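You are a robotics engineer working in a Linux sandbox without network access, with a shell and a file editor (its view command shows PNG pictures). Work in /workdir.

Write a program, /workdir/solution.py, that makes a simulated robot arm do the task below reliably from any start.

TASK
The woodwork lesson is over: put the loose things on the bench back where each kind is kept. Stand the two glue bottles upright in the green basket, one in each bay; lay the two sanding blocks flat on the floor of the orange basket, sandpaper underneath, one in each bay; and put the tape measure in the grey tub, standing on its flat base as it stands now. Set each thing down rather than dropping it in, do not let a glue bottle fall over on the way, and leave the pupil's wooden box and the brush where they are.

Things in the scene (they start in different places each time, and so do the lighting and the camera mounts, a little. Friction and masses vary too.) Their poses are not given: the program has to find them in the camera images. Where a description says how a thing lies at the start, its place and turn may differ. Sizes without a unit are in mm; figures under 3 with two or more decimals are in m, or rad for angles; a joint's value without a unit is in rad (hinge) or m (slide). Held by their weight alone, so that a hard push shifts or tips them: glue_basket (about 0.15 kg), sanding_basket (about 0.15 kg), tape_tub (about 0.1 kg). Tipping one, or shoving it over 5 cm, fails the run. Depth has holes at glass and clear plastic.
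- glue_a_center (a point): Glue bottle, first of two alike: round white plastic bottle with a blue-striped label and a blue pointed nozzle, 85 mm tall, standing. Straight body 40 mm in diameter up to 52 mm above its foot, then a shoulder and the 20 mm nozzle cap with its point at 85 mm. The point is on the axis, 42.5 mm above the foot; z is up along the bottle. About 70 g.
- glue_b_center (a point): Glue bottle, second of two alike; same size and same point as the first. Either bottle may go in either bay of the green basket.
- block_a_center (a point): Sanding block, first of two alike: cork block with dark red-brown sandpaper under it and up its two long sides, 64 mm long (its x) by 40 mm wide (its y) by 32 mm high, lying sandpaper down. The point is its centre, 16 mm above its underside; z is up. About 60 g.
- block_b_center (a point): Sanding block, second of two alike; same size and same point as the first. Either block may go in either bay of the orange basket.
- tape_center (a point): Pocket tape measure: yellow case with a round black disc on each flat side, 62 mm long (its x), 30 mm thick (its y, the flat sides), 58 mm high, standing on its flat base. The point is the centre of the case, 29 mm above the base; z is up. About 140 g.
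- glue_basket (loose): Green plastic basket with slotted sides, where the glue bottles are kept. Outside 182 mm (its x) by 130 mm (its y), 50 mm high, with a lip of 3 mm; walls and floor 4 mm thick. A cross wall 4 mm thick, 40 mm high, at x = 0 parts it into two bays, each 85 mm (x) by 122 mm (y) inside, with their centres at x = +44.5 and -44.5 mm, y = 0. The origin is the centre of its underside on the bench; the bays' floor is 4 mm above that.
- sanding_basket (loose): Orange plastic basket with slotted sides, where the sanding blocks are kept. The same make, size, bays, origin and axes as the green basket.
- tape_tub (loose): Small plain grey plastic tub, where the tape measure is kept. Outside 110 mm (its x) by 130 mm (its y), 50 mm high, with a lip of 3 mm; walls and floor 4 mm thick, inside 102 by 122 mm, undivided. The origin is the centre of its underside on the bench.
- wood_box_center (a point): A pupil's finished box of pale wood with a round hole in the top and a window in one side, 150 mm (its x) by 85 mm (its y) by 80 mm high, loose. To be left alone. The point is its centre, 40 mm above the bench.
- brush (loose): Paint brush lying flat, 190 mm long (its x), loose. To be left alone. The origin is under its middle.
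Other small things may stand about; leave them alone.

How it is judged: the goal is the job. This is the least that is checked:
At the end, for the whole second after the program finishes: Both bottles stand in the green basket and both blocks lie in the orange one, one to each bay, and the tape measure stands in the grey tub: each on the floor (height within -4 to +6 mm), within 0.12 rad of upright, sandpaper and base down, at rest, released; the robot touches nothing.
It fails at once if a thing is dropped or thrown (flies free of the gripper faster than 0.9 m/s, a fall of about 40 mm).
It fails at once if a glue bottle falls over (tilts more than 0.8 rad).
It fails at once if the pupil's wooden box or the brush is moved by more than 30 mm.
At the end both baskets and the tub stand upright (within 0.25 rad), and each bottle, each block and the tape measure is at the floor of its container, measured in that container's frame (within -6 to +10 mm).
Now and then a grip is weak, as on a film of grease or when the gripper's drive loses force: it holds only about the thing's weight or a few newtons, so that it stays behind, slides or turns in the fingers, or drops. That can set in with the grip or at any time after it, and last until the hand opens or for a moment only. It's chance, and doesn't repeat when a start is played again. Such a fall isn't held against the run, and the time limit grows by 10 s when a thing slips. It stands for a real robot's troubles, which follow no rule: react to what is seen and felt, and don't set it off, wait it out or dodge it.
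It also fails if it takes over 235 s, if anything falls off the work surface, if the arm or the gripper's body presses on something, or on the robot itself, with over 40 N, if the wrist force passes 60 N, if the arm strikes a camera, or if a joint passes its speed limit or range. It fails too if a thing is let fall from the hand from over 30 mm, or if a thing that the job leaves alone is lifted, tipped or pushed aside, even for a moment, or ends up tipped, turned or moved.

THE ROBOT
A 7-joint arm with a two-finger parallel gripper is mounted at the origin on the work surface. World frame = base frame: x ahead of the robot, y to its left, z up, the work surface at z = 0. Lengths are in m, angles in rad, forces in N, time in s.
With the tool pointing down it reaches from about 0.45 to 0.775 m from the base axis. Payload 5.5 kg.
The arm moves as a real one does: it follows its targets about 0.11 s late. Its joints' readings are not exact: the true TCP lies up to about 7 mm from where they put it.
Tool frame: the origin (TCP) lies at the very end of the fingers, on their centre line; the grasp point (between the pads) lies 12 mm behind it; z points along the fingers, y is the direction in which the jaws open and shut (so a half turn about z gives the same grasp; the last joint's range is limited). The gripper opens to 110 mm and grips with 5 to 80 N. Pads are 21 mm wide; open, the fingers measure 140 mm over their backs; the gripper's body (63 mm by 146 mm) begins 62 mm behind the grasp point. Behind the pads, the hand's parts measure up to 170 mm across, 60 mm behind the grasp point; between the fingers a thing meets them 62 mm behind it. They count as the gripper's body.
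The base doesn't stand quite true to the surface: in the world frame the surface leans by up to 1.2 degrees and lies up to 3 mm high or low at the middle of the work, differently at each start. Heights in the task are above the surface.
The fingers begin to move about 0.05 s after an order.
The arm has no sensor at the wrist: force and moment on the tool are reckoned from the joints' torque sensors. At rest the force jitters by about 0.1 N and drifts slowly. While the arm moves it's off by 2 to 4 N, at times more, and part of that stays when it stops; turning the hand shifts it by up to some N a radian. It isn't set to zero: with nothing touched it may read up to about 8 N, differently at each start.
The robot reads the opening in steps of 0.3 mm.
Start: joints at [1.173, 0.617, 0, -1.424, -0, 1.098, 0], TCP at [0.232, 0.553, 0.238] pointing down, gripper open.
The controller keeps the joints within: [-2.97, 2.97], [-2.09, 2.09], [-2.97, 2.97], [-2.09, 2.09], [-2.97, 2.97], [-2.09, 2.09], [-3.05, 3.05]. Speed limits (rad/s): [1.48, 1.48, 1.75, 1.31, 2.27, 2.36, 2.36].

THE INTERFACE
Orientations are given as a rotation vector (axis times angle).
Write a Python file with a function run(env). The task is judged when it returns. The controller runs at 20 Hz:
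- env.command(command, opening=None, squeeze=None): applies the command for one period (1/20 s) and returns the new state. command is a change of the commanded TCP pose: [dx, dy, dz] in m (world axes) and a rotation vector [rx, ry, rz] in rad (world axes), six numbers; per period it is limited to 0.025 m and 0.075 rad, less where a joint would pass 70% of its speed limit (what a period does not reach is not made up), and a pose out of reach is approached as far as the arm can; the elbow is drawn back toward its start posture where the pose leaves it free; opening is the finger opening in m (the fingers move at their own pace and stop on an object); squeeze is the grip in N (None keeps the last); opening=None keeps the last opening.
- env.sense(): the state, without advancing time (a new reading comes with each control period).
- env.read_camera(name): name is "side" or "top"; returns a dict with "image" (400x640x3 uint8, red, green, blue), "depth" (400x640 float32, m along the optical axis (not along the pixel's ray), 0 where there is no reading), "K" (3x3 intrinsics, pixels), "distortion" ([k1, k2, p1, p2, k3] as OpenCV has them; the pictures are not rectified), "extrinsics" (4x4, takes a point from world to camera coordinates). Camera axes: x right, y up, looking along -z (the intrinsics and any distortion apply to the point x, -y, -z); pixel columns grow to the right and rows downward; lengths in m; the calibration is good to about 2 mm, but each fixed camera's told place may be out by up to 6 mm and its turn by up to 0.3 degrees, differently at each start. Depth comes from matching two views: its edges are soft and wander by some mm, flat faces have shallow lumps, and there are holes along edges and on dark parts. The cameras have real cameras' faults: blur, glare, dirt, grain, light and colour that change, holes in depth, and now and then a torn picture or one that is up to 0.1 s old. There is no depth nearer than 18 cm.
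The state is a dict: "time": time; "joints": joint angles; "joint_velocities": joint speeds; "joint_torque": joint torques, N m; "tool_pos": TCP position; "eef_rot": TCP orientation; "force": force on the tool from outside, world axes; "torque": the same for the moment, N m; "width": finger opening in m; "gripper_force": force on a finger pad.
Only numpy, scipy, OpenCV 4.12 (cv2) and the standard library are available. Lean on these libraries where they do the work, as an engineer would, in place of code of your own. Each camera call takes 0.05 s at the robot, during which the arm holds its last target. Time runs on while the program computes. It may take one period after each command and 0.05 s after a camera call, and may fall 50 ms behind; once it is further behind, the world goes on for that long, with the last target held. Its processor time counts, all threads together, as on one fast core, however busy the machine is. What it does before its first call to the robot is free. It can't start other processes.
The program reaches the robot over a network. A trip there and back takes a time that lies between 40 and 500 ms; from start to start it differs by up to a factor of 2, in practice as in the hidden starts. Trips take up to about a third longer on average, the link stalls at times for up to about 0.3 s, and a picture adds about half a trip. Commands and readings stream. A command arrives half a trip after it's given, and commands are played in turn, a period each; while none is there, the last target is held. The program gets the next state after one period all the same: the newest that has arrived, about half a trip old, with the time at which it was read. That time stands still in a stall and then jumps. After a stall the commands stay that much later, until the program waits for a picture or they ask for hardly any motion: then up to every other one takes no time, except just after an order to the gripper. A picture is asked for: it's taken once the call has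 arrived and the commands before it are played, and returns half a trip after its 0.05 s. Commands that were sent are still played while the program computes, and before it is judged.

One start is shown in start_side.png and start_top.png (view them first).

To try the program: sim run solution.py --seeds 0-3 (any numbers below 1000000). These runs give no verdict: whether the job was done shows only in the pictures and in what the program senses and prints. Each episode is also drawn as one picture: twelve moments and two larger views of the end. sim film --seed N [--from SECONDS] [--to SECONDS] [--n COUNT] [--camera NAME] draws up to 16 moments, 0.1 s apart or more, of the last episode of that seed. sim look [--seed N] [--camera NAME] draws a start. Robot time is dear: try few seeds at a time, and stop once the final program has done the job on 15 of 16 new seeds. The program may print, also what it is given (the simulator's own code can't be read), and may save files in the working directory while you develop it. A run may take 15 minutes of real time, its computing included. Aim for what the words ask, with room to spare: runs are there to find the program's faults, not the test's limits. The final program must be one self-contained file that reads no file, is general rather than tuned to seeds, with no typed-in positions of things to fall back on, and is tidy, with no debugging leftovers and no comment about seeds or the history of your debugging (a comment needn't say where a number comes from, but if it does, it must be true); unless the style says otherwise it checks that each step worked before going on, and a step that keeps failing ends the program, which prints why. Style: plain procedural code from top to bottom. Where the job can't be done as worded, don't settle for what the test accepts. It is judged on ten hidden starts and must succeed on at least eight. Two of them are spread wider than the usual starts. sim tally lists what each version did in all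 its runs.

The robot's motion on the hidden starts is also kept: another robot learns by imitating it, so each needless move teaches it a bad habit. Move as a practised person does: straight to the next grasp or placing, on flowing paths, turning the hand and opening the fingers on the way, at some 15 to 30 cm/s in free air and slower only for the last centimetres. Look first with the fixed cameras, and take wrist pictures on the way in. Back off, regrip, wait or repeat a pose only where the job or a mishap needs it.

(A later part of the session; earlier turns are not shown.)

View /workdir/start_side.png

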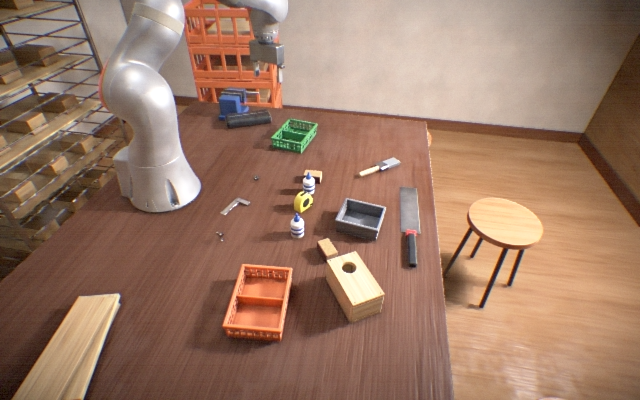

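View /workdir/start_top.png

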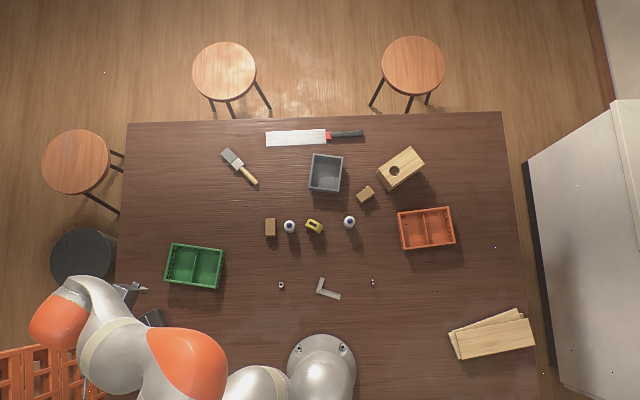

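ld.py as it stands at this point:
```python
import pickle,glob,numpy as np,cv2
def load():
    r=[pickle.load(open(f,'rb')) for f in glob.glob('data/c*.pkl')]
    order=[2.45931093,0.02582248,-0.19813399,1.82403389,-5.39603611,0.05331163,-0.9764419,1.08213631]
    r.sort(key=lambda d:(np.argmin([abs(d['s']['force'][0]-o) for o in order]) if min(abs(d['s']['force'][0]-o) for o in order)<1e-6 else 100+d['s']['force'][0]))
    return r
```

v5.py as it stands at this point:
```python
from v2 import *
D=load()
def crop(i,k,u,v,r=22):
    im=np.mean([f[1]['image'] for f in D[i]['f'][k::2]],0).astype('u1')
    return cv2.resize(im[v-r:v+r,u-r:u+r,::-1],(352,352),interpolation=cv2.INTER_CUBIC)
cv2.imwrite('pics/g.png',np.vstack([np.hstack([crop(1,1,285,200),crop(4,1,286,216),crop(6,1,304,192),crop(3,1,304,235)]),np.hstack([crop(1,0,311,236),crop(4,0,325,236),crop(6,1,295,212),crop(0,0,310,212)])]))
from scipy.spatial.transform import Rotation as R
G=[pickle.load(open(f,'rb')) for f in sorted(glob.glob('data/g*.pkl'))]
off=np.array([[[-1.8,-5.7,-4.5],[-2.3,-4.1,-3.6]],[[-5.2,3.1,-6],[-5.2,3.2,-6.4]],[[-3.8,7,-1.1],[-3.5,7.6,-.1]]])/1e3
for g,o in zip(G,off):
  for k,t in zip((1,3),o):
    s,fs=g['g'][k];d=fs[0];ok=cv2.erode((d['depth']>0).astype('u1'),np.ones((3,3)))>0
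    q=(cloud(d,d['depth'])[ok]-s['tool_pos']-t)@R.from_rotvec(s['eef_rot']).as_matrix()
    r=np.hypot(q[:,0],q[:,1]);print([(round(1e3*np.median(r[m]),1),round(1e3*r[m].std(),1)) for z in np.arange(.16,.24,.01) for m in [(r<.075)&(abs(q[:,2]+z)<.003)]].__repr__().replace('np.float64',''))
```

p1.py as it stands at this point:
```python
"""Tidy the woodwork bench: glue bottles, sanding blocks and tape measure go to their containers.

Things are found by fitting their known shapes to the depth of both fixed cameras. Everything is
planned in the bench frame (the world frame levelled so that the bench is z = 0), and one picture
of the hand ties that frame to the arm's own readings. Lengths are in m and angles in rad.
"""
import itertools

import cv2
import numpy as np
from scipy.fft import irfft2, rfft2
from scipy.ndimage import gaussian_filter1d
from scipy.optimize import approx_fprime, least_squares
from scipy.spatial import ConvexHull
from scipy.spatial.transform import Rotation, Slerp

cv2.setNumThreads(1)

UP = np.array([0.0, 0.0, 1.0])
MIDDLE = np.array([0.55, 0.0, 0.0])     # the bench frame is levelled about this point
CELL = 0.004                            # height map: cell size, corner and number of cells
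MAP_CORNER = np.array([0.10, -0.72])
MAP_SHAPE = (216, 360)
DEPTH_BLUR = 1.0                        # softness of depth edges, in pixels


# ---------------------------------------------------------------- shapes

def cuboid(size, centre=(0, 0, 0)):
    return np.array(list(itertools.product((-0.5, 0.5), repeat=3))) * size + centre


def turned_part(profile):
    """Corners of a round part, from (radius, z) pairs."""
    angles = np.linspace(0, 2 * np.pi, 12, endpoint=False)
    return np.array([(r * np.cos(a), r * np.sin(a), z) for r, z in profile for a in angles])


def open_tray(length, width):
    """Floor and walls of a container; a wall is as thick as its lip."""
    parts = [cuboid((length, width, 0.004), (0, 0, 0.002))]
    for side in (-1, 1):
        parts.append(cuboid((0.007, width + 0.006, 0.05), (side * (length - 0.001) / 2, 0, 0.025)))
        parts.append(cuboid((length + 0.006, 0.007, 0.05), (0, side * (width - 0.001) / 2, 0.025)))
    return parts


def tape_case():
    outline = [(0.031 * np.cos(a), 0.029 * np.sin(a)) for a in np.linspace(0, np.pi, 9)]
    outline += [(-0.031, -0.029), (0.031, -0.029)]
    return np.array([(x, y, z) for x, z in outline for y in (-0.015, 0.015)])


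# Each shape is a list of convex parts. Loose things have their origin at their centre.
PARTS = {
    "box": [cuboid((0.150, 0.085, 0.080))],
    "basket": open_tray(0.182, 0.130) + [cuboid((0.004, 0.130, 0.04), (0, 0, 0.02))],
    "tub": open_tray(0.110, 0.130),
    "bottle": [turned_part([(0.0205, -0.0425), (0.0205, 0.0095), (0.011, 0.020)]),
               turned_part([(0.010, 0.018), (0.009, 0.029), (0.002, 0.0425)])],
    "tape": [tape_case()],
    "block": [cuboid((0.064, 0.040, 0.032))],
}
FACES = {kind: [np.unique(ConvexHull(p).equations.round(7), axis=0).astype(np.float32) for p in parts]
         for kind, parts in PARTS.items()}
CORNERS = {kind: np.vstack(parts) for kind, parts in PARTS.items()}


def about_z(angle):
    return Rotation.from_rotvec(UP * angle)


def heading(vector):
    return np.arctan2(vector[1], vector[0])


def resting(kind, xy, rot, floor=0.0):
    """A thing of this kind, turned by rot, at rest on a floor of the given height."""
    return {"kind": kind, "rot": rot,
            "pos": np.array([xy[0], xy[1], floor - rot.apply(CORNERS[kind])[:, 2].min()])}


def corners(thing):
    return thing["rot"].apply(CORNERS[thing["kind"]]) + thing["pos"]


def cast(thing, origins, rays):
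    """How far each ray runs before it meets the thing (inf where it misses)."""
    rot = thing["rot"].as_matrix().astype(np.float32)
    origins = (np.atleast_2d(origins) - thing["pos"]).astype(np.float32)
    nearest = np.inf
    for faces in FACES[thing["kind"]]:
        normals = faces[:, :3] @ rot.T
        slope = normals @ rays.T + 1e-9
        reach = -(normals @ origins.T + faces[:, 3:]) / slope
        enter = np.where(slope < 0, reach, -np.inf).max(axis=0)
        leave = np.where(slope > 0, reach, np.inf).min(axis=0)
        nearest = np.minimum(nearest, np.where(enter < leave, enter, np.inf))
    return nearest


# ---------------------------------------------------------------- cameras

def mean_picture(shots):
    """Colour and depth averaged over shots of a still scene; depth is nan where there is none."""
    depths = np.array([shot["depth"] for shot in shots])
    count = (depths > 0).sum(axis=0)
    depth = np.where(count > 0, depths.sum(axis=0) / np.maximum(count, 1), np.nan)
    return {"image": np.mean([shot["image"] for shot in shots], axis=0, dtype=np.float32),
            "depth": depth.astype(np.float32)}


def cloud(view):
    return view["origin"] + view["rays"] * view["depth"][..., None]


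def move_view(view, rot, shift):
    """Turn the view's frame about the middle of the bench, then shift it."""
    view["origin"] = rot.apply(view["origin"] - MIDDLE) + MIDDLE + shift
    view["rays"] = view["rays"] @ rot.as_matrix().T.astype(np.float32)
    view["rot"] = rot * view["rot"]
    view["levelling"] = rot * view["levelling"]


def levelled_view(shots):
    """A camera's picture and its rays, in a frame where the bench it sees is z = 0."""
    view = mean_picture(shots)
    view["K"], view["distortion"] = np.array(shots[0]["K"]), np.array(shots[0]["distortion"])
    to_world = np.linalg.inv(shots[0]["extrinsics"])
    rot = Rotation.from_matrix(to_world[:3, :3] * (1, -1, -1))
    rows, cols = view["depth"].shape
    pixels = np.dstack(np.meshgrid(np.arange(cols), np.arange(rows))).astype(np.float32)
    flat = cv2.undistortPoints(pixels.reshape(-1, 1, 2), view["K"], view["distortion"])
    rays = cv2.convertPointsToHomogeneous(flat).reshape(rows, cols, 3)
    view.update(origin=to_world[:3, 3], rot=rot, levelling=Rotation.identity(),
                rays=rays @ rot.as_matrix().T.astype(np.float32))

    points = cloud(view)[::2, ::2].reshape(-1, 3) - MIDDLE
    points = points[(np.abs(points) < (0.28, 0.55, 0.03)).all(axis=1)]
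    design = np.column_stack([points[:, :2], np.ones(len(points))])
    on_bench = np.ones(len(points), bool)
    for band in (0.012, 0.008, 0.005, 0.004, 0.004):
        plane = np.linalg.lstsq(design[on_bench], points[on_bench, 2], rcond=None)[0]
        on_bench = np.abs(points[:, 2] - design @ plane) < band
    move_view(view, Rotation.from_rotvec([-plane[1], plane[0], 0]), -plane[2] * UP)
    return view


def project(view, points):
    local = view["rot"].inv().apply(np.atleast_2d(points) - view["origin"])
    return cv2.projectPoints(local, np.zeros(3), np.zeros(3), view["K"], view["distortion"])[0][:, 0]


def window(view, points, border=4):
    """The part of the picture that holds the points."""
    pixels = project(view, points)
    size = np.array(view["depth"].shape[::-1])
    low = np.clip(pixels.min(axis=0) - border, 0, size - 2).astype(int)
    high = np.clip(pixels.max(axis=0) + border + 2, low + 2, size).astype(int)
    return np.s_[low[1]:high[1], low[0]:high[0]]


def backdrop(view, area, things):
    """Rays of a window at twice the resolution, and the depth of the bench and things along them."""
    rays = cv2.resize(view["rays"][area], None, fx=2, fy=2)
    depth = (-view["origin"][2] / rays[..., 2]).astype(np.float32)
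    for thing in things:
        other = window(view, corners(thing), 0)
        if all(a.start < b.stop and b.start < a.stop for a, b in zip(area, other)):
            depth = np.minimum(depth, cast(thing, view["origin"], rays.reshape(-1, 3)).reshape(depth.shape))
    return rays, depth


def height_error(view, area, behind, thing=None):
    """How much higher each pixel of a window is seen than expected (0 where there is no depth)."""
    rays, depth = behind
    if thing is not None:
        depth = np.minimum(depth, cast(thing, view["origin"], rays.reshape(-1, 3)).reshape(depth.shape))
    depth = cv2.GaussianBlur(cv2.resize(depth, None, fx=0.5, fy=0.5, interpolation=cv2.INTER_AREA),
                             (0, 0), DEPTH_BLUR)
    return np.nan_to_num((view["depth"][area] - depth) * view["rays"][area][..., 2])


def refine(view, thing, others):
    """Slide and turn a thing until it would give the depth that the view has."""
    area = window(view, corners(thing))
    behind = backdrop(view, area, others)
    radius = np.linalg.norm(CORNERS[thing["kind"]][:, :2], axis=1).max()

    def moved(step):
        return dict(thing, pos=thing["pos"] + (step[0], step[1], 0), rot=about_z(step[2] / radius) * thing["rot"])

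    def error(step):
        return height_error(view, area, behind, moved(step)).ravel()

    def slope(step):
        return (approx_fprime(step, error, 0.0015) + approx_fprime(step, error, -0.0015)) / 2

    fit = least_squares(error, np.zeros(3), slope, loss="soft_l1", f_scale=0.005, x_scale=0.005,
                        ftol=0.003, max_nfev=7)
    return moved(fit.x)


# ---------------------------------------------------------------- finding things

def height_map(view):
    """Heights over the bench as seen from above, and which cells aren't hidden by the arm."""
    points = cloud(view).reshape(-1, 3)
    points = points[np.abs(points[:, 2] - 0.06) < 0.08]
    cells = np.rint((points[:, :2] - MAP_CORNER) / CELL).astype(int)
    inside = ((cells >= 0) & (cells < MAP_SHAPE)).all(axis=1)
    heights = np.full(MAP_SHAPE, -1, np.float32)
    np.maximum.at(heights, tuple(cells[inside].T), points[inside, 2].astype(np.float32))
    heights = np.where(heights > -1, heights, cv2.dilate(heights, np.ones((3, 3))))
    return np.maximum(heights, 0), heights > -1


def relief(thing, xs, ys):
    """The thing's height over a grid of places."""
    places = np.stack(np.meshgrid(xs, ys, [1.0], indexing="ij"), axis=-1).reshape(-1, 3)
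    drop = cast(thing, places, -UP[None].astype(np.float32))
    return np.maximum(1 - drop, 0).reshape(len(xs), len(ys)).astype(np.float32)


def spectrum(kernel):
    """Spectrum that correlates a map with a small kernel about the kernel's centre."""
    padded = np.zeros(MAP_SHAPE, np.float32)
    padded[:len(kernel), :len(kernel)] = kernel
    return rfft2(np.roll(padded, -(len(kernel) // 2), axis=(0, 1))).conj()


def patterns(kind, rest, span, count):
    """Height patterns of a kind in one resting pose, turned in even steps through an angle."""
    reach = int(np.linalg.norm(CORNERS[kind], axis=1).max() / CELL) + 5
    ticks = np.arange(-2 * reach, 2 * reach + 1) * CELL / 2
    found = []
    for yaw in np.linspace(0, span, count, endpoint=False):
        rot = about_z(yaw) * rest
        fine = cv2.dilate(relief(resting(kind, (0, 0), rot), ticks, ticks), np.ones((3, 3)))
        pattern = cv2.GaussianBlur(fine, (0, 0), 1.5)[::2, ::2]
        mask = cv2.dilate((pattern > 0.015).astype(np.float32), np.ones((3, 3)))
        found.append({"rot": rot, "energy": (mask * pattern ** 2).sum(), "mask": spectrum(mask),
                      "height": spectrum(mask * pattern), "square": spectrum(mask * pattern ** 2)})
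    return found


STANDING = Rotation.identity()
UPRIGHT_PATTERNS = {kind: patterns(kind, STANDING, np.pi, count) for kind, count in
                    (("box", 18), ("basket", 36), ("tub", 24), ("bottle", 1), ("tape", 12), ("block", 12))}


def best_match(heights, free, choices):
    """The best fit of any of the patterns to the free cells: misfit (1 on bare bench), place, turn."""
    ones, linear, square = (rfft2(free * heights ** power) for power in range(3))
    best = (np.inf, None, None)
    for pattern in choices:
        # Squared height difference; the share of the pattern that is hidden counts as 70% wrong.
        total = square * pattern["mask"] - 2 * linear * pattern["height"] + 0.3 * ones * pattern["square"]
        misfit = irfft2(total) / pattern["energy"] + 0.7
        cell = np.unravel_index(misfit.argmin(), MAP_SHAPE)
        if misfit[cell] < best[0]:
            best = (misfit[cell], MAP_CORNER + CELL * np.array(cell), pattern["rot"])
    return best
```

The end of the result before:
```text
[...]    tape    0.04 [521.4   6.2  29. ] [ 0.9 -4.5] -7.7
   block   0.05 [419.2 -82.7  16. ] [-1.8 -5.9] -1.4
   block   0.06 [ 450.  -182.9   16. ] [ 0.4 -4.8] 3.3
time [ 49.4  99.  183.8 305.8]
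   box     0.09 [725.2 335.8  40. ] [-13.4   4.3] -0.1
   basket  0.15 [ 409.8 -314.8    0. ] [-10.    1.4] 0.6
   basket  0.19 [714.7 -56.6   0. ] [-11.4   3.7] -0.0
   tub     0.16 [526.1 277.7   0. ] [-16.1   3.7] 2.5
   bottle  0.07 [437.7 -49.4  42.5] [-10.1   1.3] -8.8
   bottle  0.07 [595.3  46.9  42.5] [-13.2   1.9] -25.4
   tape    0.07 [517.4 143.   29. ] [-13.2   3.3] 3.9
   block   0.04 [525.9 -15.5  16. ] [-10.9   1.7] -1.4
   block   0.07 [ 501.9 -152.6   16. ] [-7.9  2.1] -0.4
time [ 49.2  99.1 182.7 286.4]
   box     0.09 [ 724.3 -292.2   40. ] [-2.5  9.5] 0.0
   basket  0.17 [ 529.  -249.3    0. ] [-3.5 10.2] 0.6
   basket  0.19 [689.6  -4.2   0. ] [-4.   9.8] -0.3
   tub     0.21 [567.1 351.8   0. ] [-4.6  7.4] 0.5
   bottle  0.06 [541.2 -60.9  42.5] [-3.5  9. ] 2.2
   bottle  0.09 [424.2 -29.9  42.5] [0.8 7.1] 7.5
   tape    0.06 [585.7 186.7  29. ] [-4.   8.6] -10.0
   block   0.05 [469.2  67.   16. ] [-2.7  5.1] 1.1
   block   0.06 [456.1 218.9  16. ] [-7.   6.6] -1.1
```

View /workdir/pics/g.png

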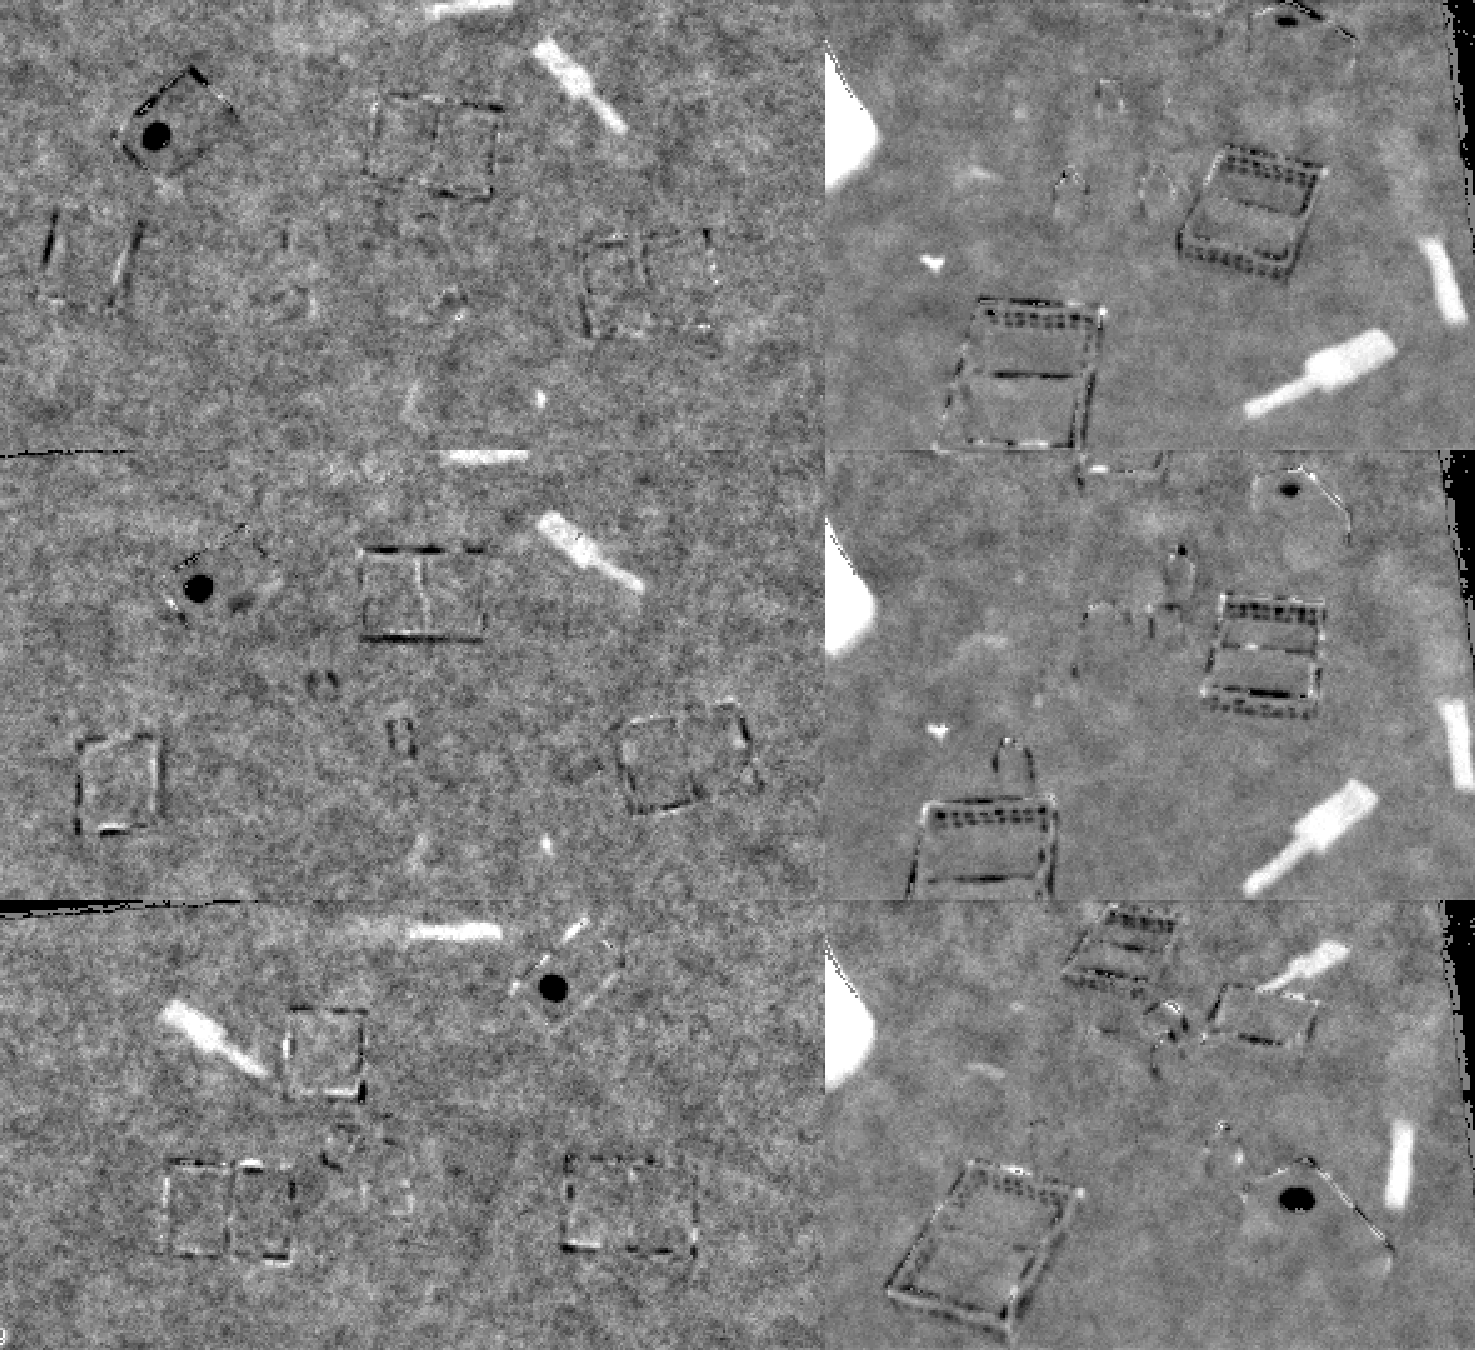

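```bash
cd /workdir; cat > p2.py <<'E'


def colour(view, thing):
    """Mean colour of the pixels that show the thing."""
    area = window(view, corners(thing), 0)
    shows = np.isfinite(cast(thing, view["origin"], view["rays"][area].reshape(-1, 3)))
    return view["image"][area].reshape(-1, 3)[shows].mean(axis=0)


def fit_all(view, things):
    things = list(things)
    for i, thing in enumerate(things):
        things[i] = refine(view, thing, things[:i] + things[i + 1:])
    return things


def survey(env):
    """Look with both cameras: the containers, the loose things and what else is in the way."""
    top = levelled_view([env.read_camera("top") for _ in range(3)])
    side = levelled_view([env.read_camera("side") for _ in range(2)])
    heights, seen = height_map(top)
    xs, ys = (corner + CELL * np.arange(count) for corner, count in zip(MAP_CORNER, MAP_SHAPE))
    free = seen.astype(np.float32)
    things = []
    for kind in ("box", "basket", "basket", "tub", "bottle", "bottle", "tape", "block", "block"):
        misfit, xy, rot = best_match(heights, free, UPRIGHT_PATTERNS[kind])
        if misfit > 0.4:
            raise RuntimeError(f"can't find a {kind}")
        things.append(resting(kind, xy, rot))
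        near = np.ix_(np.abs(xs - xy[0]) < 0.13, np.abs(ys - xy[1]) < 0.13)
        covered = relief(things[-1], xs[near[0].ravel()], ys[near[1].ravel()])
        free[near] *= cv2.dilate(covered, np.ones((5, 5))) < 0.012
    things = fit_all(top, things)

    # Bring the side camera into the top camera's frame, then average what the two see.
    from_side = fit_all(side, things)
    here, there = (np.array([t["pos"] for t in group]) - MIDDLE for group in (things, from_side))
    turn = about_z(Rotation.align_vectors((here - here.mean(axis=0)) * (1, 1, 0),
                                          (there - there.mean(axis=0)) * (1, 1, 0))[0].as_rotvec()[2])
    gaps = here - turn.apply(there)
    shift = np.median(gaps, axis=0)
    move_view(side, turn, shift)
    for thing, other, gap in zip(things, from_side, gaps - shift):
        if np.linalg.norm(gap) < 0.006:
            thing["pos"] = thing["pos"] - gap / 2
            thing["rot"] = Rotation.concatenate([thing["rot"], turn * other["rot"]]).mean()

    orange, green = sorted(things[1:3], key=lambda basket: colour(top, basket) @ (-1, 1, 0))
    strangers = cv2.medianBlur(heights * cv2.erode(free, np.ones((3, 3))), 3)
    cells = np.argwhere(strangers > 0.011)
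    return {"side": side, "levelling": Rotation.concatenate([top["levelling"], side["levelling"]]).mean(),
            "fixed": things[:4], "loose": things[4:],
            "home": {"bottle": green, "block": orange, "tape": things[3]},
            "clutter": np.column_stack([MAP_CORNER + CELL * cells, strangers[tuple(cells.T)]])}


def fresh_side_view(env, scene):
    return dict(scene["side"], **mean_picture([env.read_camera("side")]))


def find_again(view, thing, others):
    """The thing as the view has it near its expected pose, or None if the view doesn't show it there."""
    thing = refine(view, thing, others)
    area = window(view, corners(thing))
    behind = backdrop(view, area, others)
    without, with_it = height_error(view, area, behind), height_error(view, area, behind, thing)
    telling = without - with_it > 0.008
    if telling.sum() < 15 or np.abs(with_it[telling]).sum() > 0.3 * (without - with_it)[telling].sum():
        return None
    return thing


# ---------------------------------------------------------------- planning

FLOOR = 0.004               # containers' floor above the bench
PALM = 0.072                # from the fingertips back to the hand's body
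WRIST = 0.284               # from the fingertips back to the wrist joint
SHOULDER = np.array([0.0, 0.0, 0.36])
UPPER_ARM, FOREARM = 0.42, 0.40
FINGERS_DOWN = Rotation.from_rotvec([np.pi, 0, 0])
RELEASE_GAP = 0.007         # each finger backs off this far from a thing it lets go

# Ways to grip a standing thing: (turn of the hand against the thing, width, extra cost)
GRIPS = {"bottle": [(yaw, 0.040, 0.0) for yaw in np.radians(np.arange(0, 360, 10))],
         "block": [(0, 0.040, 0.0), (np.pi, 0.040, 0.0), (np.pi / 2, 0.064, 1.5), (-np.pi / 2, 0.064, 1.5)],
         "tape": [(0, 0.030, 0.0), (np.pi, 0.030, 0.0), (np.pi / 2, 0.062, 4.0), (-np.pi / 2, 0.062, 4.0)]}
# Heights of the fingertips above the thing's underside, the better one first
TIP_HEIGHTS = {"bottle": (0.027,), "block": (0.009, 0.016), "tape": (0.020,)}


def skyline(thing):
    """Points over the thing's upper surface."""
    if "skyline" not in thing or thing["skyline"][0] is not thing["pos"]:
        low, high = corners(thing).min(axis=0), corners(thing).max(axis=0)
        xs, ys = np.arange(low[0], high[0], 0.003), np.arange(low[1], high[1], 0.003)
        points = np.dstack([*np.meshgrid(xs, ys, indexing="ij"), relief(thing, xs, ys)]).reshape(-1, 3)
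        thing["skyline"] = (thing["pos"], points[points[:, 2] > 0.008])
    return thing["skyline"][1]


def obstacles(scene, loose):
    return np.vstack([scene["clutter"]] + [skyline(thing) for thing in scene["fixed"] + loose])


def around(points, pos, radius):
    return points[np.hypot(*(points[:, :2] - pos[:2]).T) < radius]


def clearance(points, hand, opening):
    """Least distance from the points to the fingers and the hand's body, on their way in."""
    x, y, z = ((points - hand[0]) @ hand[1].as_matrix()).T
    finger = np.array([np.abs(x) - 0.0105, np.abs(np.abs(y) - opening / 2 - 0.0075) - 0.0075, z])
    body = np.array([np.abs(x) - 0.0315, np.abs(y) - 0.085, z + PALM])
    return min((np.linalg.norm(np.maximum(q, 0), axis=0) + np.minimum(q.max(axis=0), 0)).min(initial=1)
               for q in (finger, body))


def tightness(gap):
    return (max(0.011 - gap, 0) / 0.004) ** 2


def wrap(angle):
    return (angle + np.pi) % (2 * np.pi) - np.pi


def last_joint(hand):
    """About where the last joint stands for a hand pose."""
    return wrap(heading(hand[0]) - heading(hand[1].as_matrix()[:, 1]) - np.pi / 2)


def turning_cost(start, goal):
    """Cost of turning the hand between two poses; inf if the last joint can't do it the short way."""
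    first, last = last_joint(start), last_joint(goal)
    turn = wrap(heading(goal[1].as_matrix()[:, 1]) - heading(start[1].as_matrix()[:, 1]))
    if abs(last) > 2.7 or abs(heading(goal[0]) - heading(start[0]) - turn - (last - first)) > 0.1:
        return np.inf
    return 0.4 * max(abs(turn), abs(last - first)) + 0.1 * abs(last)


def bays(scene, kind):
    home = scene["home"][kind]
    return [home["pos"] + home["rot"].apply([x, 0, 0]) for x in ((0,) if kind == "tape" else (-0.0445, 0.0445))]


def stowed_in(scene, thing):
    """Index of the bay of its own container that the thing stands in, or None."""
    home = scene["home"][thing["kind"]]
    for index, bay in enumerate(bays(scene, thing["kind"])):
        offset = np.abs(home["rot"].inv().apply(thing["pos"] - bay))
        if offset[0] < 0.04 and offset[1] < 0.055:
            return index
    return None


def grasp_options(thing, points):
    """Ways to take a standing thing, each with its cost."""
    options = []
    for (yaw, width, cost), (rank, height) in itertools.product(GRIPS[thing["kind"]],
                                                                enumerate(TIP_HEIGHTS[thing["kind"]])):
        tip = np.append(thing["pos"][:2], corners(thing)[:, 2].min() + height)
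        hand = (tip, about_z(yaw) * thing["rot"] * FINGERS_DOWN)
        squeezed, opening = min((tightness(gap) + tightness(clearance(points, hand, width + 2 * gap)),
                                 width + 2 * gap) for gap in (0.012, 0.009, 0.006))
        options.append({"thing": thing, "grasp": hand, "width": width, "opening": opening,
                        "cost": cost + rank + squeezed})
    return options


def placing_options(scene, thing, others):
    """Poses for the thing in a free bay of its container; the farther bay is filled first."""
    kind = thing["kind"]
    taken = [stowed_in(scene, other) for other in others if other["kind"] == kind]
    bay = max((bay for index, bay in enumerate(bays(scene, kind)) if index not in taken),
              key=lambda bay: np.linalg.norm(bay - thing["pos"]))
    return [resting(kind, bay, about_z(yaw) * scene["home"][kind]["rot"], FLOOR)
            for yaw in np.radians(np.arange(0, 360, 10 if kind == "bottle" else 90))]


def best_move(scene, thing, others, hand):
    """The cheapest way to take the thing from here and set it down."""
    points = obstacles(scene, others)
    options = grasp_options(thing, around(points, thing["pos"], 0.12))
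    for option in options:
        option["cost"] += turning_cost(hand, option["grasp"]) + 2 * np.linalg.norm(thing["pos"] - hand[0])
    goals = placing_options(scene, thing, others)
    points = around(points, goals[0]["pos"], 0.12)
    best = {"cost": np.inf}
    for option in sorted(options, key=lambda option: option["cost"])[:6]:
        for goal in goals:
            turn = goal["rot"] * thing["rot"].inv()
            place = (goal["pos"] + turn.apply(option["grasp"][0] - thing["pos"]), turn * option["grasp"][1])
            cost = option["cost"] + turning_cost(option["grasp"], place)
            if cost < best["cost"]:
                cost += tightness(clearance(points, place, option["width"] + 2 * RELEASE_GAP))
            if cost < best["cost"]:
                best = dict(option, place=place, goal=goal, others=others, cost=cost)
    return best


def plan(scene, hand):
    """Moves for all that isn't stowed yet, easy and near things first."""
    loose, moves = list(scene["loose"]), []
    while True:
        choices = [best_move(scene, thing, loose[:i] + loose[i + 1:], hand)
                   for i, thing in enumerate(loose) if stowed_in(scene, thing) is None]
        if not choices:
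            return moves
        move = min(choices, key=lambda move: move["cost"])
        if move["cost"] > 20:
            raise RuntimeError("no room for the fingers at any of the things that are left")
        moves.append(move)
        loose, hand = move["others"] + [move["goal"]], move["place"]


# ---------------------------------------------------------------- paths

PERIOD = 0.05
CRUISE = 0.28               # m/s
ACCELERATION = 0.8          # m/s^2


def bend(first, corner, last):
    t = np.linspace(0, 1, 30)[:, None]
    return (1 - t) ** 2 * first + 2 * t * (1 - t) * corner + t ** 2 * last


def arch(start, goal, points, hang):
    """Way from start to goal: straight up clear of the points, over in a low arch, straight down.

    hang is how far the load reaches below the fingertips.
    """
    length = np.linalg.norm((goal - start)[:2])
    share = np.linspace(0, 1, 40)

    def swing_wide(way):
        """Keep the way out of the ring round the base that the arm can't reach."""
        radius = np.hypot(*way[:, :2].T)
        least = min(0.44, np.hypot(*start[:2]), np.hypot(*goal[:2]))
        scale = np.maximum(least / radius, 1)
        return way * np.column_stack([scale, scale, np.ones(len(way))])

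    track = swing_wide(start + share[:, None] * (goal - start))
    points = around(points, (start + goal) / 2, length / 2 + 0.15)
    distance = cdist(track[:, :2], points[:, :2])
    tops = np.where(distance < 0.062, points[:, 2] + hang, np.where(distance < 0.1, points[:, 2] - PALM, 0))
    needed = np.maximum(tops.max(axis=1, initial=0), hang + FLOOR) + 0.014
    clear = [needed[share * length <= 0.03].max(), needed[(1 - share) * length <= 0.03].max()]
    legs = [np.append(end[:2], max(end[2], z)) for end, z in zip((start, goal), clear)]
    for rise in np.arange(min(0.035, length / 3), 0.2, 0.005):
        first, last = (np.append(leg[:2], max(leg[2], z + rise)) for leg, z in zip(legs, clear))
        reach = (last - first) * min(0.5, 0.09 / max(length, 1e-6))
        over = np.vstack([bend(legs[0], first, first + reach),
                          np.linspace(first + reach, last - reach, 30), bend(last - reach, last, legs[1])])
        done = np.linalg.norm((over - start)[:, :2], axis=1) / max(length, 1e-6)
        if (over[:, 2] > np.interp(done, share, needed) - 1e-4).all():
            break
    return [start, swing_wide(over), goal]


def timed(start, goal, way, landing):
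    """Hand poses along a way, one per period, ending at the landing speed.

    The hand turns on the middle part of the way, and the pace is held within what the joints can do.
    """
    def lengths(line):
        return np.append(0, np.cumsum(np.linalg.norm(np.diff(line, axis=0), axis=1) + 1e-9))

    line = np.vstack(way)
    along = lengths(line)
    steps = np.linspace(0, along[-1], max(int(along[-1] / 0.002), 10))
    step = steps[1]
    pos = np.column_stack([np.interp(steps, along, column) for column in line.T])
    pos[1:-1] = gaussian_filter1d(pos, 2, axis=0, mode="nearest")[1:-1]
    share = gaussian_filter1d(np.interp(steps, along[[1, -2]], (0, 1)), 4, mode="nearest")
    share = (share - share[0]) / (share[-1] - share[0])
    turning = Slerp((0, 1), Rotation.concatenate([start[1], goal[1]]))
    axes = turning(share.clip(0, 1)).as_matrix()

    wrist = pos - WRIST * axes[:, :, 2] - SHOULDER
    span = np.linalg.norm(wrist, axis=1).clip(*REACH)
    base = np.unwrap(heading(wrist.T))
    elbow = np.arccos((span ** 2 - UPPER_ARM ** 2 - FOREARM ** 2) / (2 * UPPER_ARM * FOREARM))
    angles = (base, elbow, base - np.unwrap(heading(axes[:, :, 1].T)), share * (goal[1] * start[1].inv()).magnitude())
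    limits = [rate * step / (np.abs(np.gradient(angle)) + 1e-9) for angle, rate in zip(angles, (0.8, 0.7, 1.35, 1.25))]
    curvature = np.linalg.norm(np.gradient(np.gradient(pos, axis=0), axis=0), axis=1) / step ** 2
    limits += [np.sqrt(1.3 / (curvature + 1e-9)), landing + 5 * (steps[-1] - steps)]
    speed = np.minimum(np.min(limits, axis=0), CRUISE)
    speed[0] = 0
    gain = 2 * ACCELERATION * steps
    speed = np.sqrt(np.minimum(np.minimum.accumulate(speed ** 2 - gain) + gain,
                               np.minimum.accumulate((speed ** 2 + gain)[::-1])[::-1] - gain).clip(0))
    times = np.append(0, np.cumsum(2 * step / (speed[1:] + speed[:-1])))
    ticks = np.linspace(0, times[-1], int(times[-1] / PERIOD) + 2)[1:]
    return list(zip(np.column_stack([np.interp(ticks, times, column) for column in pos.T]),
                    turning(np.interp(ticks, times, share).clip(0, 1))))


def route(start, goal, points, hang=0.0, landing=0.02):
    return timed(start, goal, arch(start[0], goal[0], points, hang), landing)


# ---------------------------------------------------------------- the arm

REACH = (0.421, 0.795)      # distance from shoulder to wrist that the elbow allows
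SQUEEZE = 15.0


def hand_pose(arm):
    """The commanded hand pose, in the bench frame."""
    pos, rot = arm["aim"]
    return arm["levelling"].apply(pos - MIDDLE - arm["shift"]) + MIDDLE, arm["levelling"] * rot


def step_to(arm, hand, opening=None):
    """Command one period toward a hand pose. At the ends of its reach the hand leans a little."""
    pos = arm["levelling"].inv().apply(hand[0] - MIDDLE) + MIDDLE + arm["shift"]
    rot = arm["levelling"].inv() * hand[1]
    arm["aim"] = (pos, rot)
    span = np.linalg.norm(pos - WRIST * rot.apply(UP) - SHOULDER)
    sideways = np.cross(UP, pos) / np.hypot(*pos[:2])
    rot = Rotation.from_rotvec(sideways * (np.clip(span, *REACH) - span) / WRIST) * rot
    change = np.append(pos - arm["sent"][0], (rot * arm["sent"][1].inv()).as_rotvec())
    arm["sent"] = (pos, rot)
    arm["state"] = arm["env"].command(change, opening=opening, squeeze=SQUEEZE)
    return arm["state"]


def hold(arm, periods, opening=None):
    return [step_to(arm, hand_pose(arm), opening) for _ in range(periods)][-1]


def lag(arm):
    """How far the latest reading is from the commanded position."""
    return np.linalg.norm(arm["state"]["tool_pos"] - arm["sent"][0])


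def locate_hand(arm, scene):
    """Find the hand in a side picture, and correct the shift between bench frame and arm."""
    hold(arm, 5)
    view = fresh_side_view(arm["env"], scene)
    pos, rot = hand_pose(arm)
    solid = cv2.erode(np.isfinite(view["depth"]).astype(np.uint8), np.ones((3, 3))) > 0
    area = window(view, pos + rot.apply(cuboid((0.16, 0.2, 0.17), (0, 0, -0.15))))
    points = rot.inv().apply(cloud(view)[area][solid[area]] - pos)
    points = points[(np.abs(points - (0, 0, -0.15)) < (0.08, 0.1, 0.068)).all(axis=1)]

    def distance(offset):
        local = points - offset
        q = np.abs(local - (0, 0, -0.110)) - (0.025, 0.073, 0.036)
        body = np.linalg.norm(np.maximum(q, 0), axis=1) + np.minimum(q.max(axis=1), 0)
        flange = np.hypot(*local[:, :2].T) - np.interp(-local[:, 2], *FLANGE)
        return np.minimum(body, flange)

    if len(points) < 200:
        return False
    rough = least_squares(distance, np.zeros(3), loss="soft_l1", f_scale=0.004, x_scale=0.01)
    fit = least_squares(distance, rough.x, loss="cauchy", f_scale=0.002, x_scale=0.01)
    if np.median(np.abs(fit.fun)) > 0.003 or np.linalg.norm(fit.x) > 0.03:
        return False
    arm["shift"] = arm["shift"] - arm["levelling"].inv().apply(rot.apply(fit.x))
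    return True


# Radius of the arm's round flange against the distance behind the fingertips, measured from pictures
FLANGE = ((0.140, 0.150, 0.160, 0.170, 0.180, 0.190, 0.200, 0.220),
          (0.000, 0.030, 0.037, 0.0435, 0.0485, 0.051, 0.053, 0.055))


def take(arm, scene, move):
    points = obstacles(scene, move["others"] + [move["thing"]])
    if not arm["located"]:
        tip, rot = move["grasp"]
        above = np.append(tip[:2], around(points, tip, 0.08)[:, 2].max() + 0.035)
        for k, hand in enumerate(route(hand_pose(arm), (above, rot), points, 0.015)):
            step_to(arm, hand, move["opening"])
        arm["located"] = locate_hand(arm, scene)
        print("shift", arm["located"], arm["shift"])
    for hand in route(hand_pose(arm), move["grasp"], points):
        step_to(arm, hand, move["opening"] if hand[0][2] > 0.07 else None)
    hold(arm, 2)
    for opening in np.arange(move["opening"], move["width"], -0.006):
        hold(arm, 1, opening)
    hold(arm, 14, 0.0)
    print(move["thing"]["kind"], round(move["cost"], 1), arm["state"]["width"], arm["state"]["gripper_force"], lag(arm))


def put(arm, scene, move):
    tip, rot = move["place"]
    hang = tip[2] - corners(move["goal"])[:, 2].min()
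    for hand in route(hand_pose(arm), (tip + 0.006 * UP, rot), obstacles(scene, move["others"]), hang):
        step_to(arm, hand)
    base = hold(arm, 10)["force"][2]
    for dz in np.arange(0.006, -0.006, -0.0003):
        state = step_to(arm, (tip + dz * UP, rot))
        if state["force"][2] - base > 6:
            break
    print("  touch", dz, (state["tool_pos"] - arm["sent"][0])[2] + dz, state["width"])
    hold(arm, 8)
    hold(arm, 4, move["width"] + 2 * RELEASE_GAP)


def run(env):
    state = env.sense()
    start = (state["tool_pos"], Rotation.from_rotvec(state["eef_rot"]))
    scene = survey(env)
    arm = {"env": env, "state": state, "aim": start, "sent": start, "located": False,
           "levelling": scene["levelling"], "shift": np.zeros(3)}
    for move in plan(scene, hand_pose(arm)):
        take(arm, scene, move)
        put(arm, scene, move)
    tip, rot = hand_pose(arm)
    for hand in route((tip, rot), (tip + 0.15 * UP, rot), np.zeros((0, 3))):
        step_to(arm, hand)
    view = fresh_side_view(env, scene)
    loose = move["others"] + [move["goal"]]
    for i, thing in enumerate(loose):
        found = find_again(view, thing, scene["fixed"] + loose[:i] + loose[i + 1:])
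        print(thing["kind"], found and (found["pos"] - thing["pos"]).round(4))
E
sed -i 's/^from scipy.spatial import ConvexHull/&\nfrom scipy.spatial.distance import cdist/' p1.py
cat > wrap.py <<'E'


import pickle as _pk, time as _tm, traceback as _tb
_run = run
class _Env:
    def __init__(s, env): s.e=env; s.log=[]; s.pics=[]
    def sense(s): return s.e.sense()
    def command(s, c, opening=None, squeeze=None):
        st=s.e.command(c, opening=opening, squeeze=squeeze); s.log.append((np.array(c),opening,st)); return st
    def read_camera(s, n):
        d=s.e.read_camera(n); s.pics.append((n,len(s.log),d)); return d
def run(env):
    e=_Env(env); s0=env.sense(); name='data/r%08d.pkl'%(abs(s0['force'][0])*1e7%1e8)
    try: _run(e)
    except Exception: print(_tb.format_exc())
    print(name)
    _pk.dump({'s':s0,'log':e.log,'pics':e.pics},open(name,'wb'))
E
cat p1.py p2.py > solution.py
cat > t2.py <<'E'
import time,pickle,glob
from solution import *
from ld import load
np.set_printoptions(precision=3,suppress=True)
D=load()+[pickle.load(open(f,'rb')) for f in sorted(glob.glob('data/g*.pkl'))]
class E:
    def __init__(s,e): s.f={n:[d for c,d in e['f'] if c==n] for n in('top','side')}
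    def read_camera(s,n): return s.f[n].pop(0)
for e in D:
    t=time.time();sc=survey(E(e));t1=time.time()
    hand=(e['s']['tool_pos'],Rotation.from_rotvec(e['s']['eef_rot']))
    mv=plan(sc,hand);t2=time.time();print('T %.2f %.2f'%(t1-t,t2-t1),len(sc['clutter']),colour(sc['side'],sc['home']['bottle']))
    for m in mv:
        t=time.time()
        a=route(hand,m['grasp'],obstacles(sc,m['others']+[m['thing']]));t=time.time()-t
        b=route(m['grasp'],m['place'],obstacles(sc,m['others']),m['grasp'][0][2]);hand=m['place']
        p=obstacles(sc,m['others'])
        print('  ',m['thing']['kind'].ljust(6),'%.1f w%.3f o%.3f clr %.3f %.3f q7 %.1f %.1f'%(m['cost'],m['width'],m['opening'],clearance(p,m['grasp'],m['opening']),clearance(p,m['place'],m['width']+.014),last_joint(m['grasp']),last_joint(m['place'])),len(a),len(b),'%.3f %.3f t%.3f'%(max(h[0][2] for h in a),max(h[0][2] for h in b),t))
    for s,fs in e.get('g',[]):
        class F:
            def command(_,*a,**k): return s
            def read_camera(_,n): return fs[0]
        st=(s['tool_pos'],Rotation.from_rotvec(s['eef_rot']))
        arm=dict(env=F(),aim=st,sent=st,levelling=sc['levelling'],shift=np.zeros(3));t=time.time()
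        print(locate_hand(arm,sc),arm['shift']*1e3,time.time()-t)
E
OPENBLAS_NUM_THREADS=1 python3 t2.py
```

```text
T 0.66 0.09 2230 [129.789 173.856 133.504]
   tape   2.5 w0.030 o0.054 clr 0.043 0.022 q7 -1.5 -0.6 54 44 0.237 0.109 t0.002
   bottle 1.4 w0.040 o0.064 clr 0.014 0.014 q7 -1.0 -0.9 60 37 0.130 0.126 t0.004
   bottle 0.8 w0.040 o0.064 clr 0.087 0.013 q7 -0.9 -1.0 48 41 0.137 0.114 t0.001
   block  1.5 w0.040 o0.064 clr 0.030 0.019 q7 0.3 0.8 41 52 0.125 0.100 t0.001
   block  2.2 w0.040 o0.064 clr 0.064 0.019 q7 1.8 0.9 60 53 0.096 0.101 t0.002
T 0.58 0.07 2069 [111.368 187.141 122.731]
   bottle 2.2 w0.040 o0.064 clr 0.057 0.013 q7 1.7 1.1 56 65 0.237 0.133 t0.002
   bottle 0.8 w0.040 o0.064 clr 0.028 0.018 q7 1.2 1.0 40 32 0.136 0.126 t0.001
   block  1.1 w0.040 o0.064 clr 0.067 0.019 q7 1.2 1.7 42 44 0.125 0.098 t0.001
   tape   1.6 w0.030 o0.054 clr 0.050 0.015 q7 -0.1 0.8 46 53 0.104 0.115 t0.001
   block  4.1 w0.040 o0.064 clr 0.025 0.006 q7 1.4 1.5 51 38 0.105 0.115 t0.002
T 0.60 0.07 2255 [115.871 157.867 124.43 ]
   bottle 2.2 w0.040 o0.064 clr 0.022 0.019 q7 2.4 2.7 63 47 0.237 0.132 t0.002
   block  1.5 w0.040 o0.064 clr 0.028 0.019 q7 1.7 1.0 43 49 0.126 0.100 t0.001
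   bottle 1.2 w0.040 o0.064 clr 0.027 0.013 q7 1.2 1.7 48 50 0.126 0.118 t0.001
   tape   1.0 w0.030 o0.054 clr 0.043 0.014 q7 0.7 0.3 36 38 0.127 0.119 t0.001
   block  2.9 w0.040 o0.064 clr 0.038 0.009 q7 0.8 1.2 47 33 0.105 0.115 t0.001
T 0.61 0.06 2074 [ 79.417 131.612  71.674]
   bottle 2.2 w0.040 o0.064 clr 0.014 0.019 q7 -2.4 -2.7 43 80 0.237 0.126 t0.002
   bottle 1.3 w0.040 o0.064 clr 0.054 0.018 q7 -2.4 -2.6 49 37 0.137 0.114 t0.001
   tape   1.7 w0.030 o0.054 clr 0.044 0.025 q7 -1.9 -0.9 51 49 0.132 0.115 t0.002
   block  1.3 w0.040 o0.064 clr 0.028 0.019 q7 -1.2 -1.4 47 40 0.105 0.108 t0.002
   block  1.4 w0.040 o0.064 clr 0.142 0.019 q7 -1.8 -1.5 49 47 0.094 0.098 t0.001
T 0.60 0.07 1914 [156.359 162.868 124.212]
   bottle 1.7 w0.040 o0.064 clr 0.040 0.018 q7 2.6 2.7 47 43 0.237 0.126 t0.002
   block  1.7 w0.040 o0.064 clr 0.045 0.019 q7 1.7 1.0 52 61 0.130 0.115 t0.002
   bottle 1.1 w0.040 o0.064 clr 0.067 0.014 q7 1.2 1.7 42 57 0.125 0.129 t0.002
   block  1.4 w0.040 o0.064 clr 0.028 0.019 q7 0.7 1.1 37 59 0.122 0.108 t0.001
   tape   1.6 w0.030 o0.054 clr 0.055 0.025 q7 2.0 1.5 46 37 0.105 0.106 t0.002
T 0.52 0.07 2040 [135.45  204.684 144.099]
   bottle 1.8 w0.040 o0.064 clr 0.050 0.014 q7 2.5 2.2 51 36 0.237 0.118 t0.002
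   bottle 0.9 w0.040 o0.064 clr 0.019 0.013 q7 2.1 2.4 37 44 0.136 0.149 t0.001
   tape   1.6 w0.030 o0.048 clr 0.009 0.024 q7 1.7 1.1 36 48 0.127 0.119 t0.001
   block  1.7 w0.040 o0.064 clr 0.017 0.019 q7 -0.5 -0.7 46 60 0.100 0.105 t0.001
   block  2.3 w0.040 o0.064 clr 0.052 0.019 q7 0.2 -0.8 52 45 0.096 0.099 t0.002
T 0.59 0.06 2347 [ 62.846 114.236  68.986]
   bottle 1.7 w0.040 o0.064 clr 0.105 0.012 q7 2.4 1.9 45 57 0.237 0.129 t0.002
   bottle 1.2 w0.040 o0.064 clr 0.064 0.018 q7 2.1 1.9 48 37 0.137 0.114 t0.002
   tape   1.4 w0.030 o0.054 clr 0.062 0.014 q7 2.4 2.5 43 44 0.129 0.110 t0.001
   block  2.8 w0.040 o0.064 clr 0.038 0.009 q7 2.4 2.4 36 58 0.101 0.108 t0.001
   block  2.3 w0.040 o0.064 clr 0.117 0.019 q7 1.1 2.3 57 50 0.096 0.100 t0.002
T 0.53 0.07 2024 [182.724 222.516 184.759]
   bottle 2.6 w0.040 o0.064 clr 0.072 0.013 q7 -2.1 -2.2 61 39 0.237 0.119 t0.002
   bottle 1.0 w0.040 o0.064 clr 0.029 0.013 q7 -2.2 -2.0 45 45 0.136 0.133 t0.002
   tape   1.6 w0.030 o0.054 clr 0.009 0.024 q7 -1.3 -0.7 45 41 0.130 0.109 t0.001
   block  2.0 w0.040 o0.064 clr 0.093 0.019 q7 0.4 0.8 46 54 0.104 0.101 t0.001
   block  1.5 w0.040 o0.064 clr 0.065 0.019 q7 1.8 0.9 40 34 0.094 0.094 t0.002
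T 0.51 0.07 2175 [174.876 200.026 178.512]
   bottle 2.3 w0.040 o0.064 clr 0.039 0.013 q7 -1.8 -1.7 53 42 0.237 0.126 t0.002
   block  1.9 w0.040 o0.064 clr 0.032 0.010 q7 -1.2 -1.5 55 40 0.129 0.106 t0.002
   bottle 1.2 w0.040 o0.064 clr 0.010 0.019 q7 -1.3 -0.9 44 56 0.125 0.123 t0.001
   block  2.0 w0.040 o0.064 clr 0.062 0.019 q7 -2.2 -1.6 55 37 0.129 0.096 t0.002
   tape   2.4 w0.030 o0.048 clr 0.007 0.024 q7 -1.5 -2.2 33 54 0.103 0.119 t0.001
True [2.032 3.012 1.5  ] 0.009994029998779297
True [1.152 1.278 2.683] 0.012089729309082031
True [0.211 1.905 2.224] 0.019819259643554688
True [1.645 0.6   2.757] 0.017461299896240234
T 0.63 0.07 2282 [159.839 196.255 168.359]
   bottle 2.2 w0.040 o0.064 clr 0.037 0.013 q7 1.9 1.9 66 51 0.237 0.121 t0.002
   bottle 0.9 w0.040 o0.064 clr 0.011 0.019 q7 1.6 1.4 41 36 0.136 0.126 t0.001
   block  0.8 w0.040 o0.064 clr 0.040 0.019 q7 1.1 0.7 42 46 0.122 0.099 t0.001
   block  1.5 w0.040 o0.064 clr 0.030 0.019 q7 -0.1 0.8 40 40 0.099 0.108 t0.001
   tape   1.8 w0.030 o0.054 clr 0.034 0.014 q7 0.1 0.6 53 34 0.105 0.119 t0.002
True [-5.647 -0.696  0.597] 0.01563715934753418
True [-5.169 -1.508  3.018] 0.015943288803100586
True [-7.1   -0.894  2.037] 0.017443418502807617
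True [-5.235 -1.764  3.398] 0.014349222183227539
T 0.63 0.09 2229 [129.693 157.294 132.272]
   block  2.0 w0.040 o0.064 clr 0.033 0.019 q7 1.5 0.9 46 59 0.237 0.126 t0.002
   bottle 0.8 w0.040 o0.064 clr 0.025 0.013 q7 1.1 1.2 41 40 0.124 0.126 t0.002
   bottle 0.9 w0.040 o0.064 clr 0.041 0.013 q7 1.2 1.1 51 44 0.137 0.115 t0.001
   tape   1.2 w0.030 o0.054 clr 0.045 0.014 q7 0.3 0.6 43 33 0.130 0.105 t0.001
   block  1.9 w0.040 o0.064 clr 0.080 0.019 q7 1.9 1.1 45 40 0.104 0.097 t0.001
True [-0.267  0.695  2.746] 0.011561155319213867
True [0.616 0.914 5.506] 0.01403045654296875
True [-0.312  1.656  5.53 ] 0.014431476593017578
True [1.471 1.12  5.375] 0.016002893447875977
```

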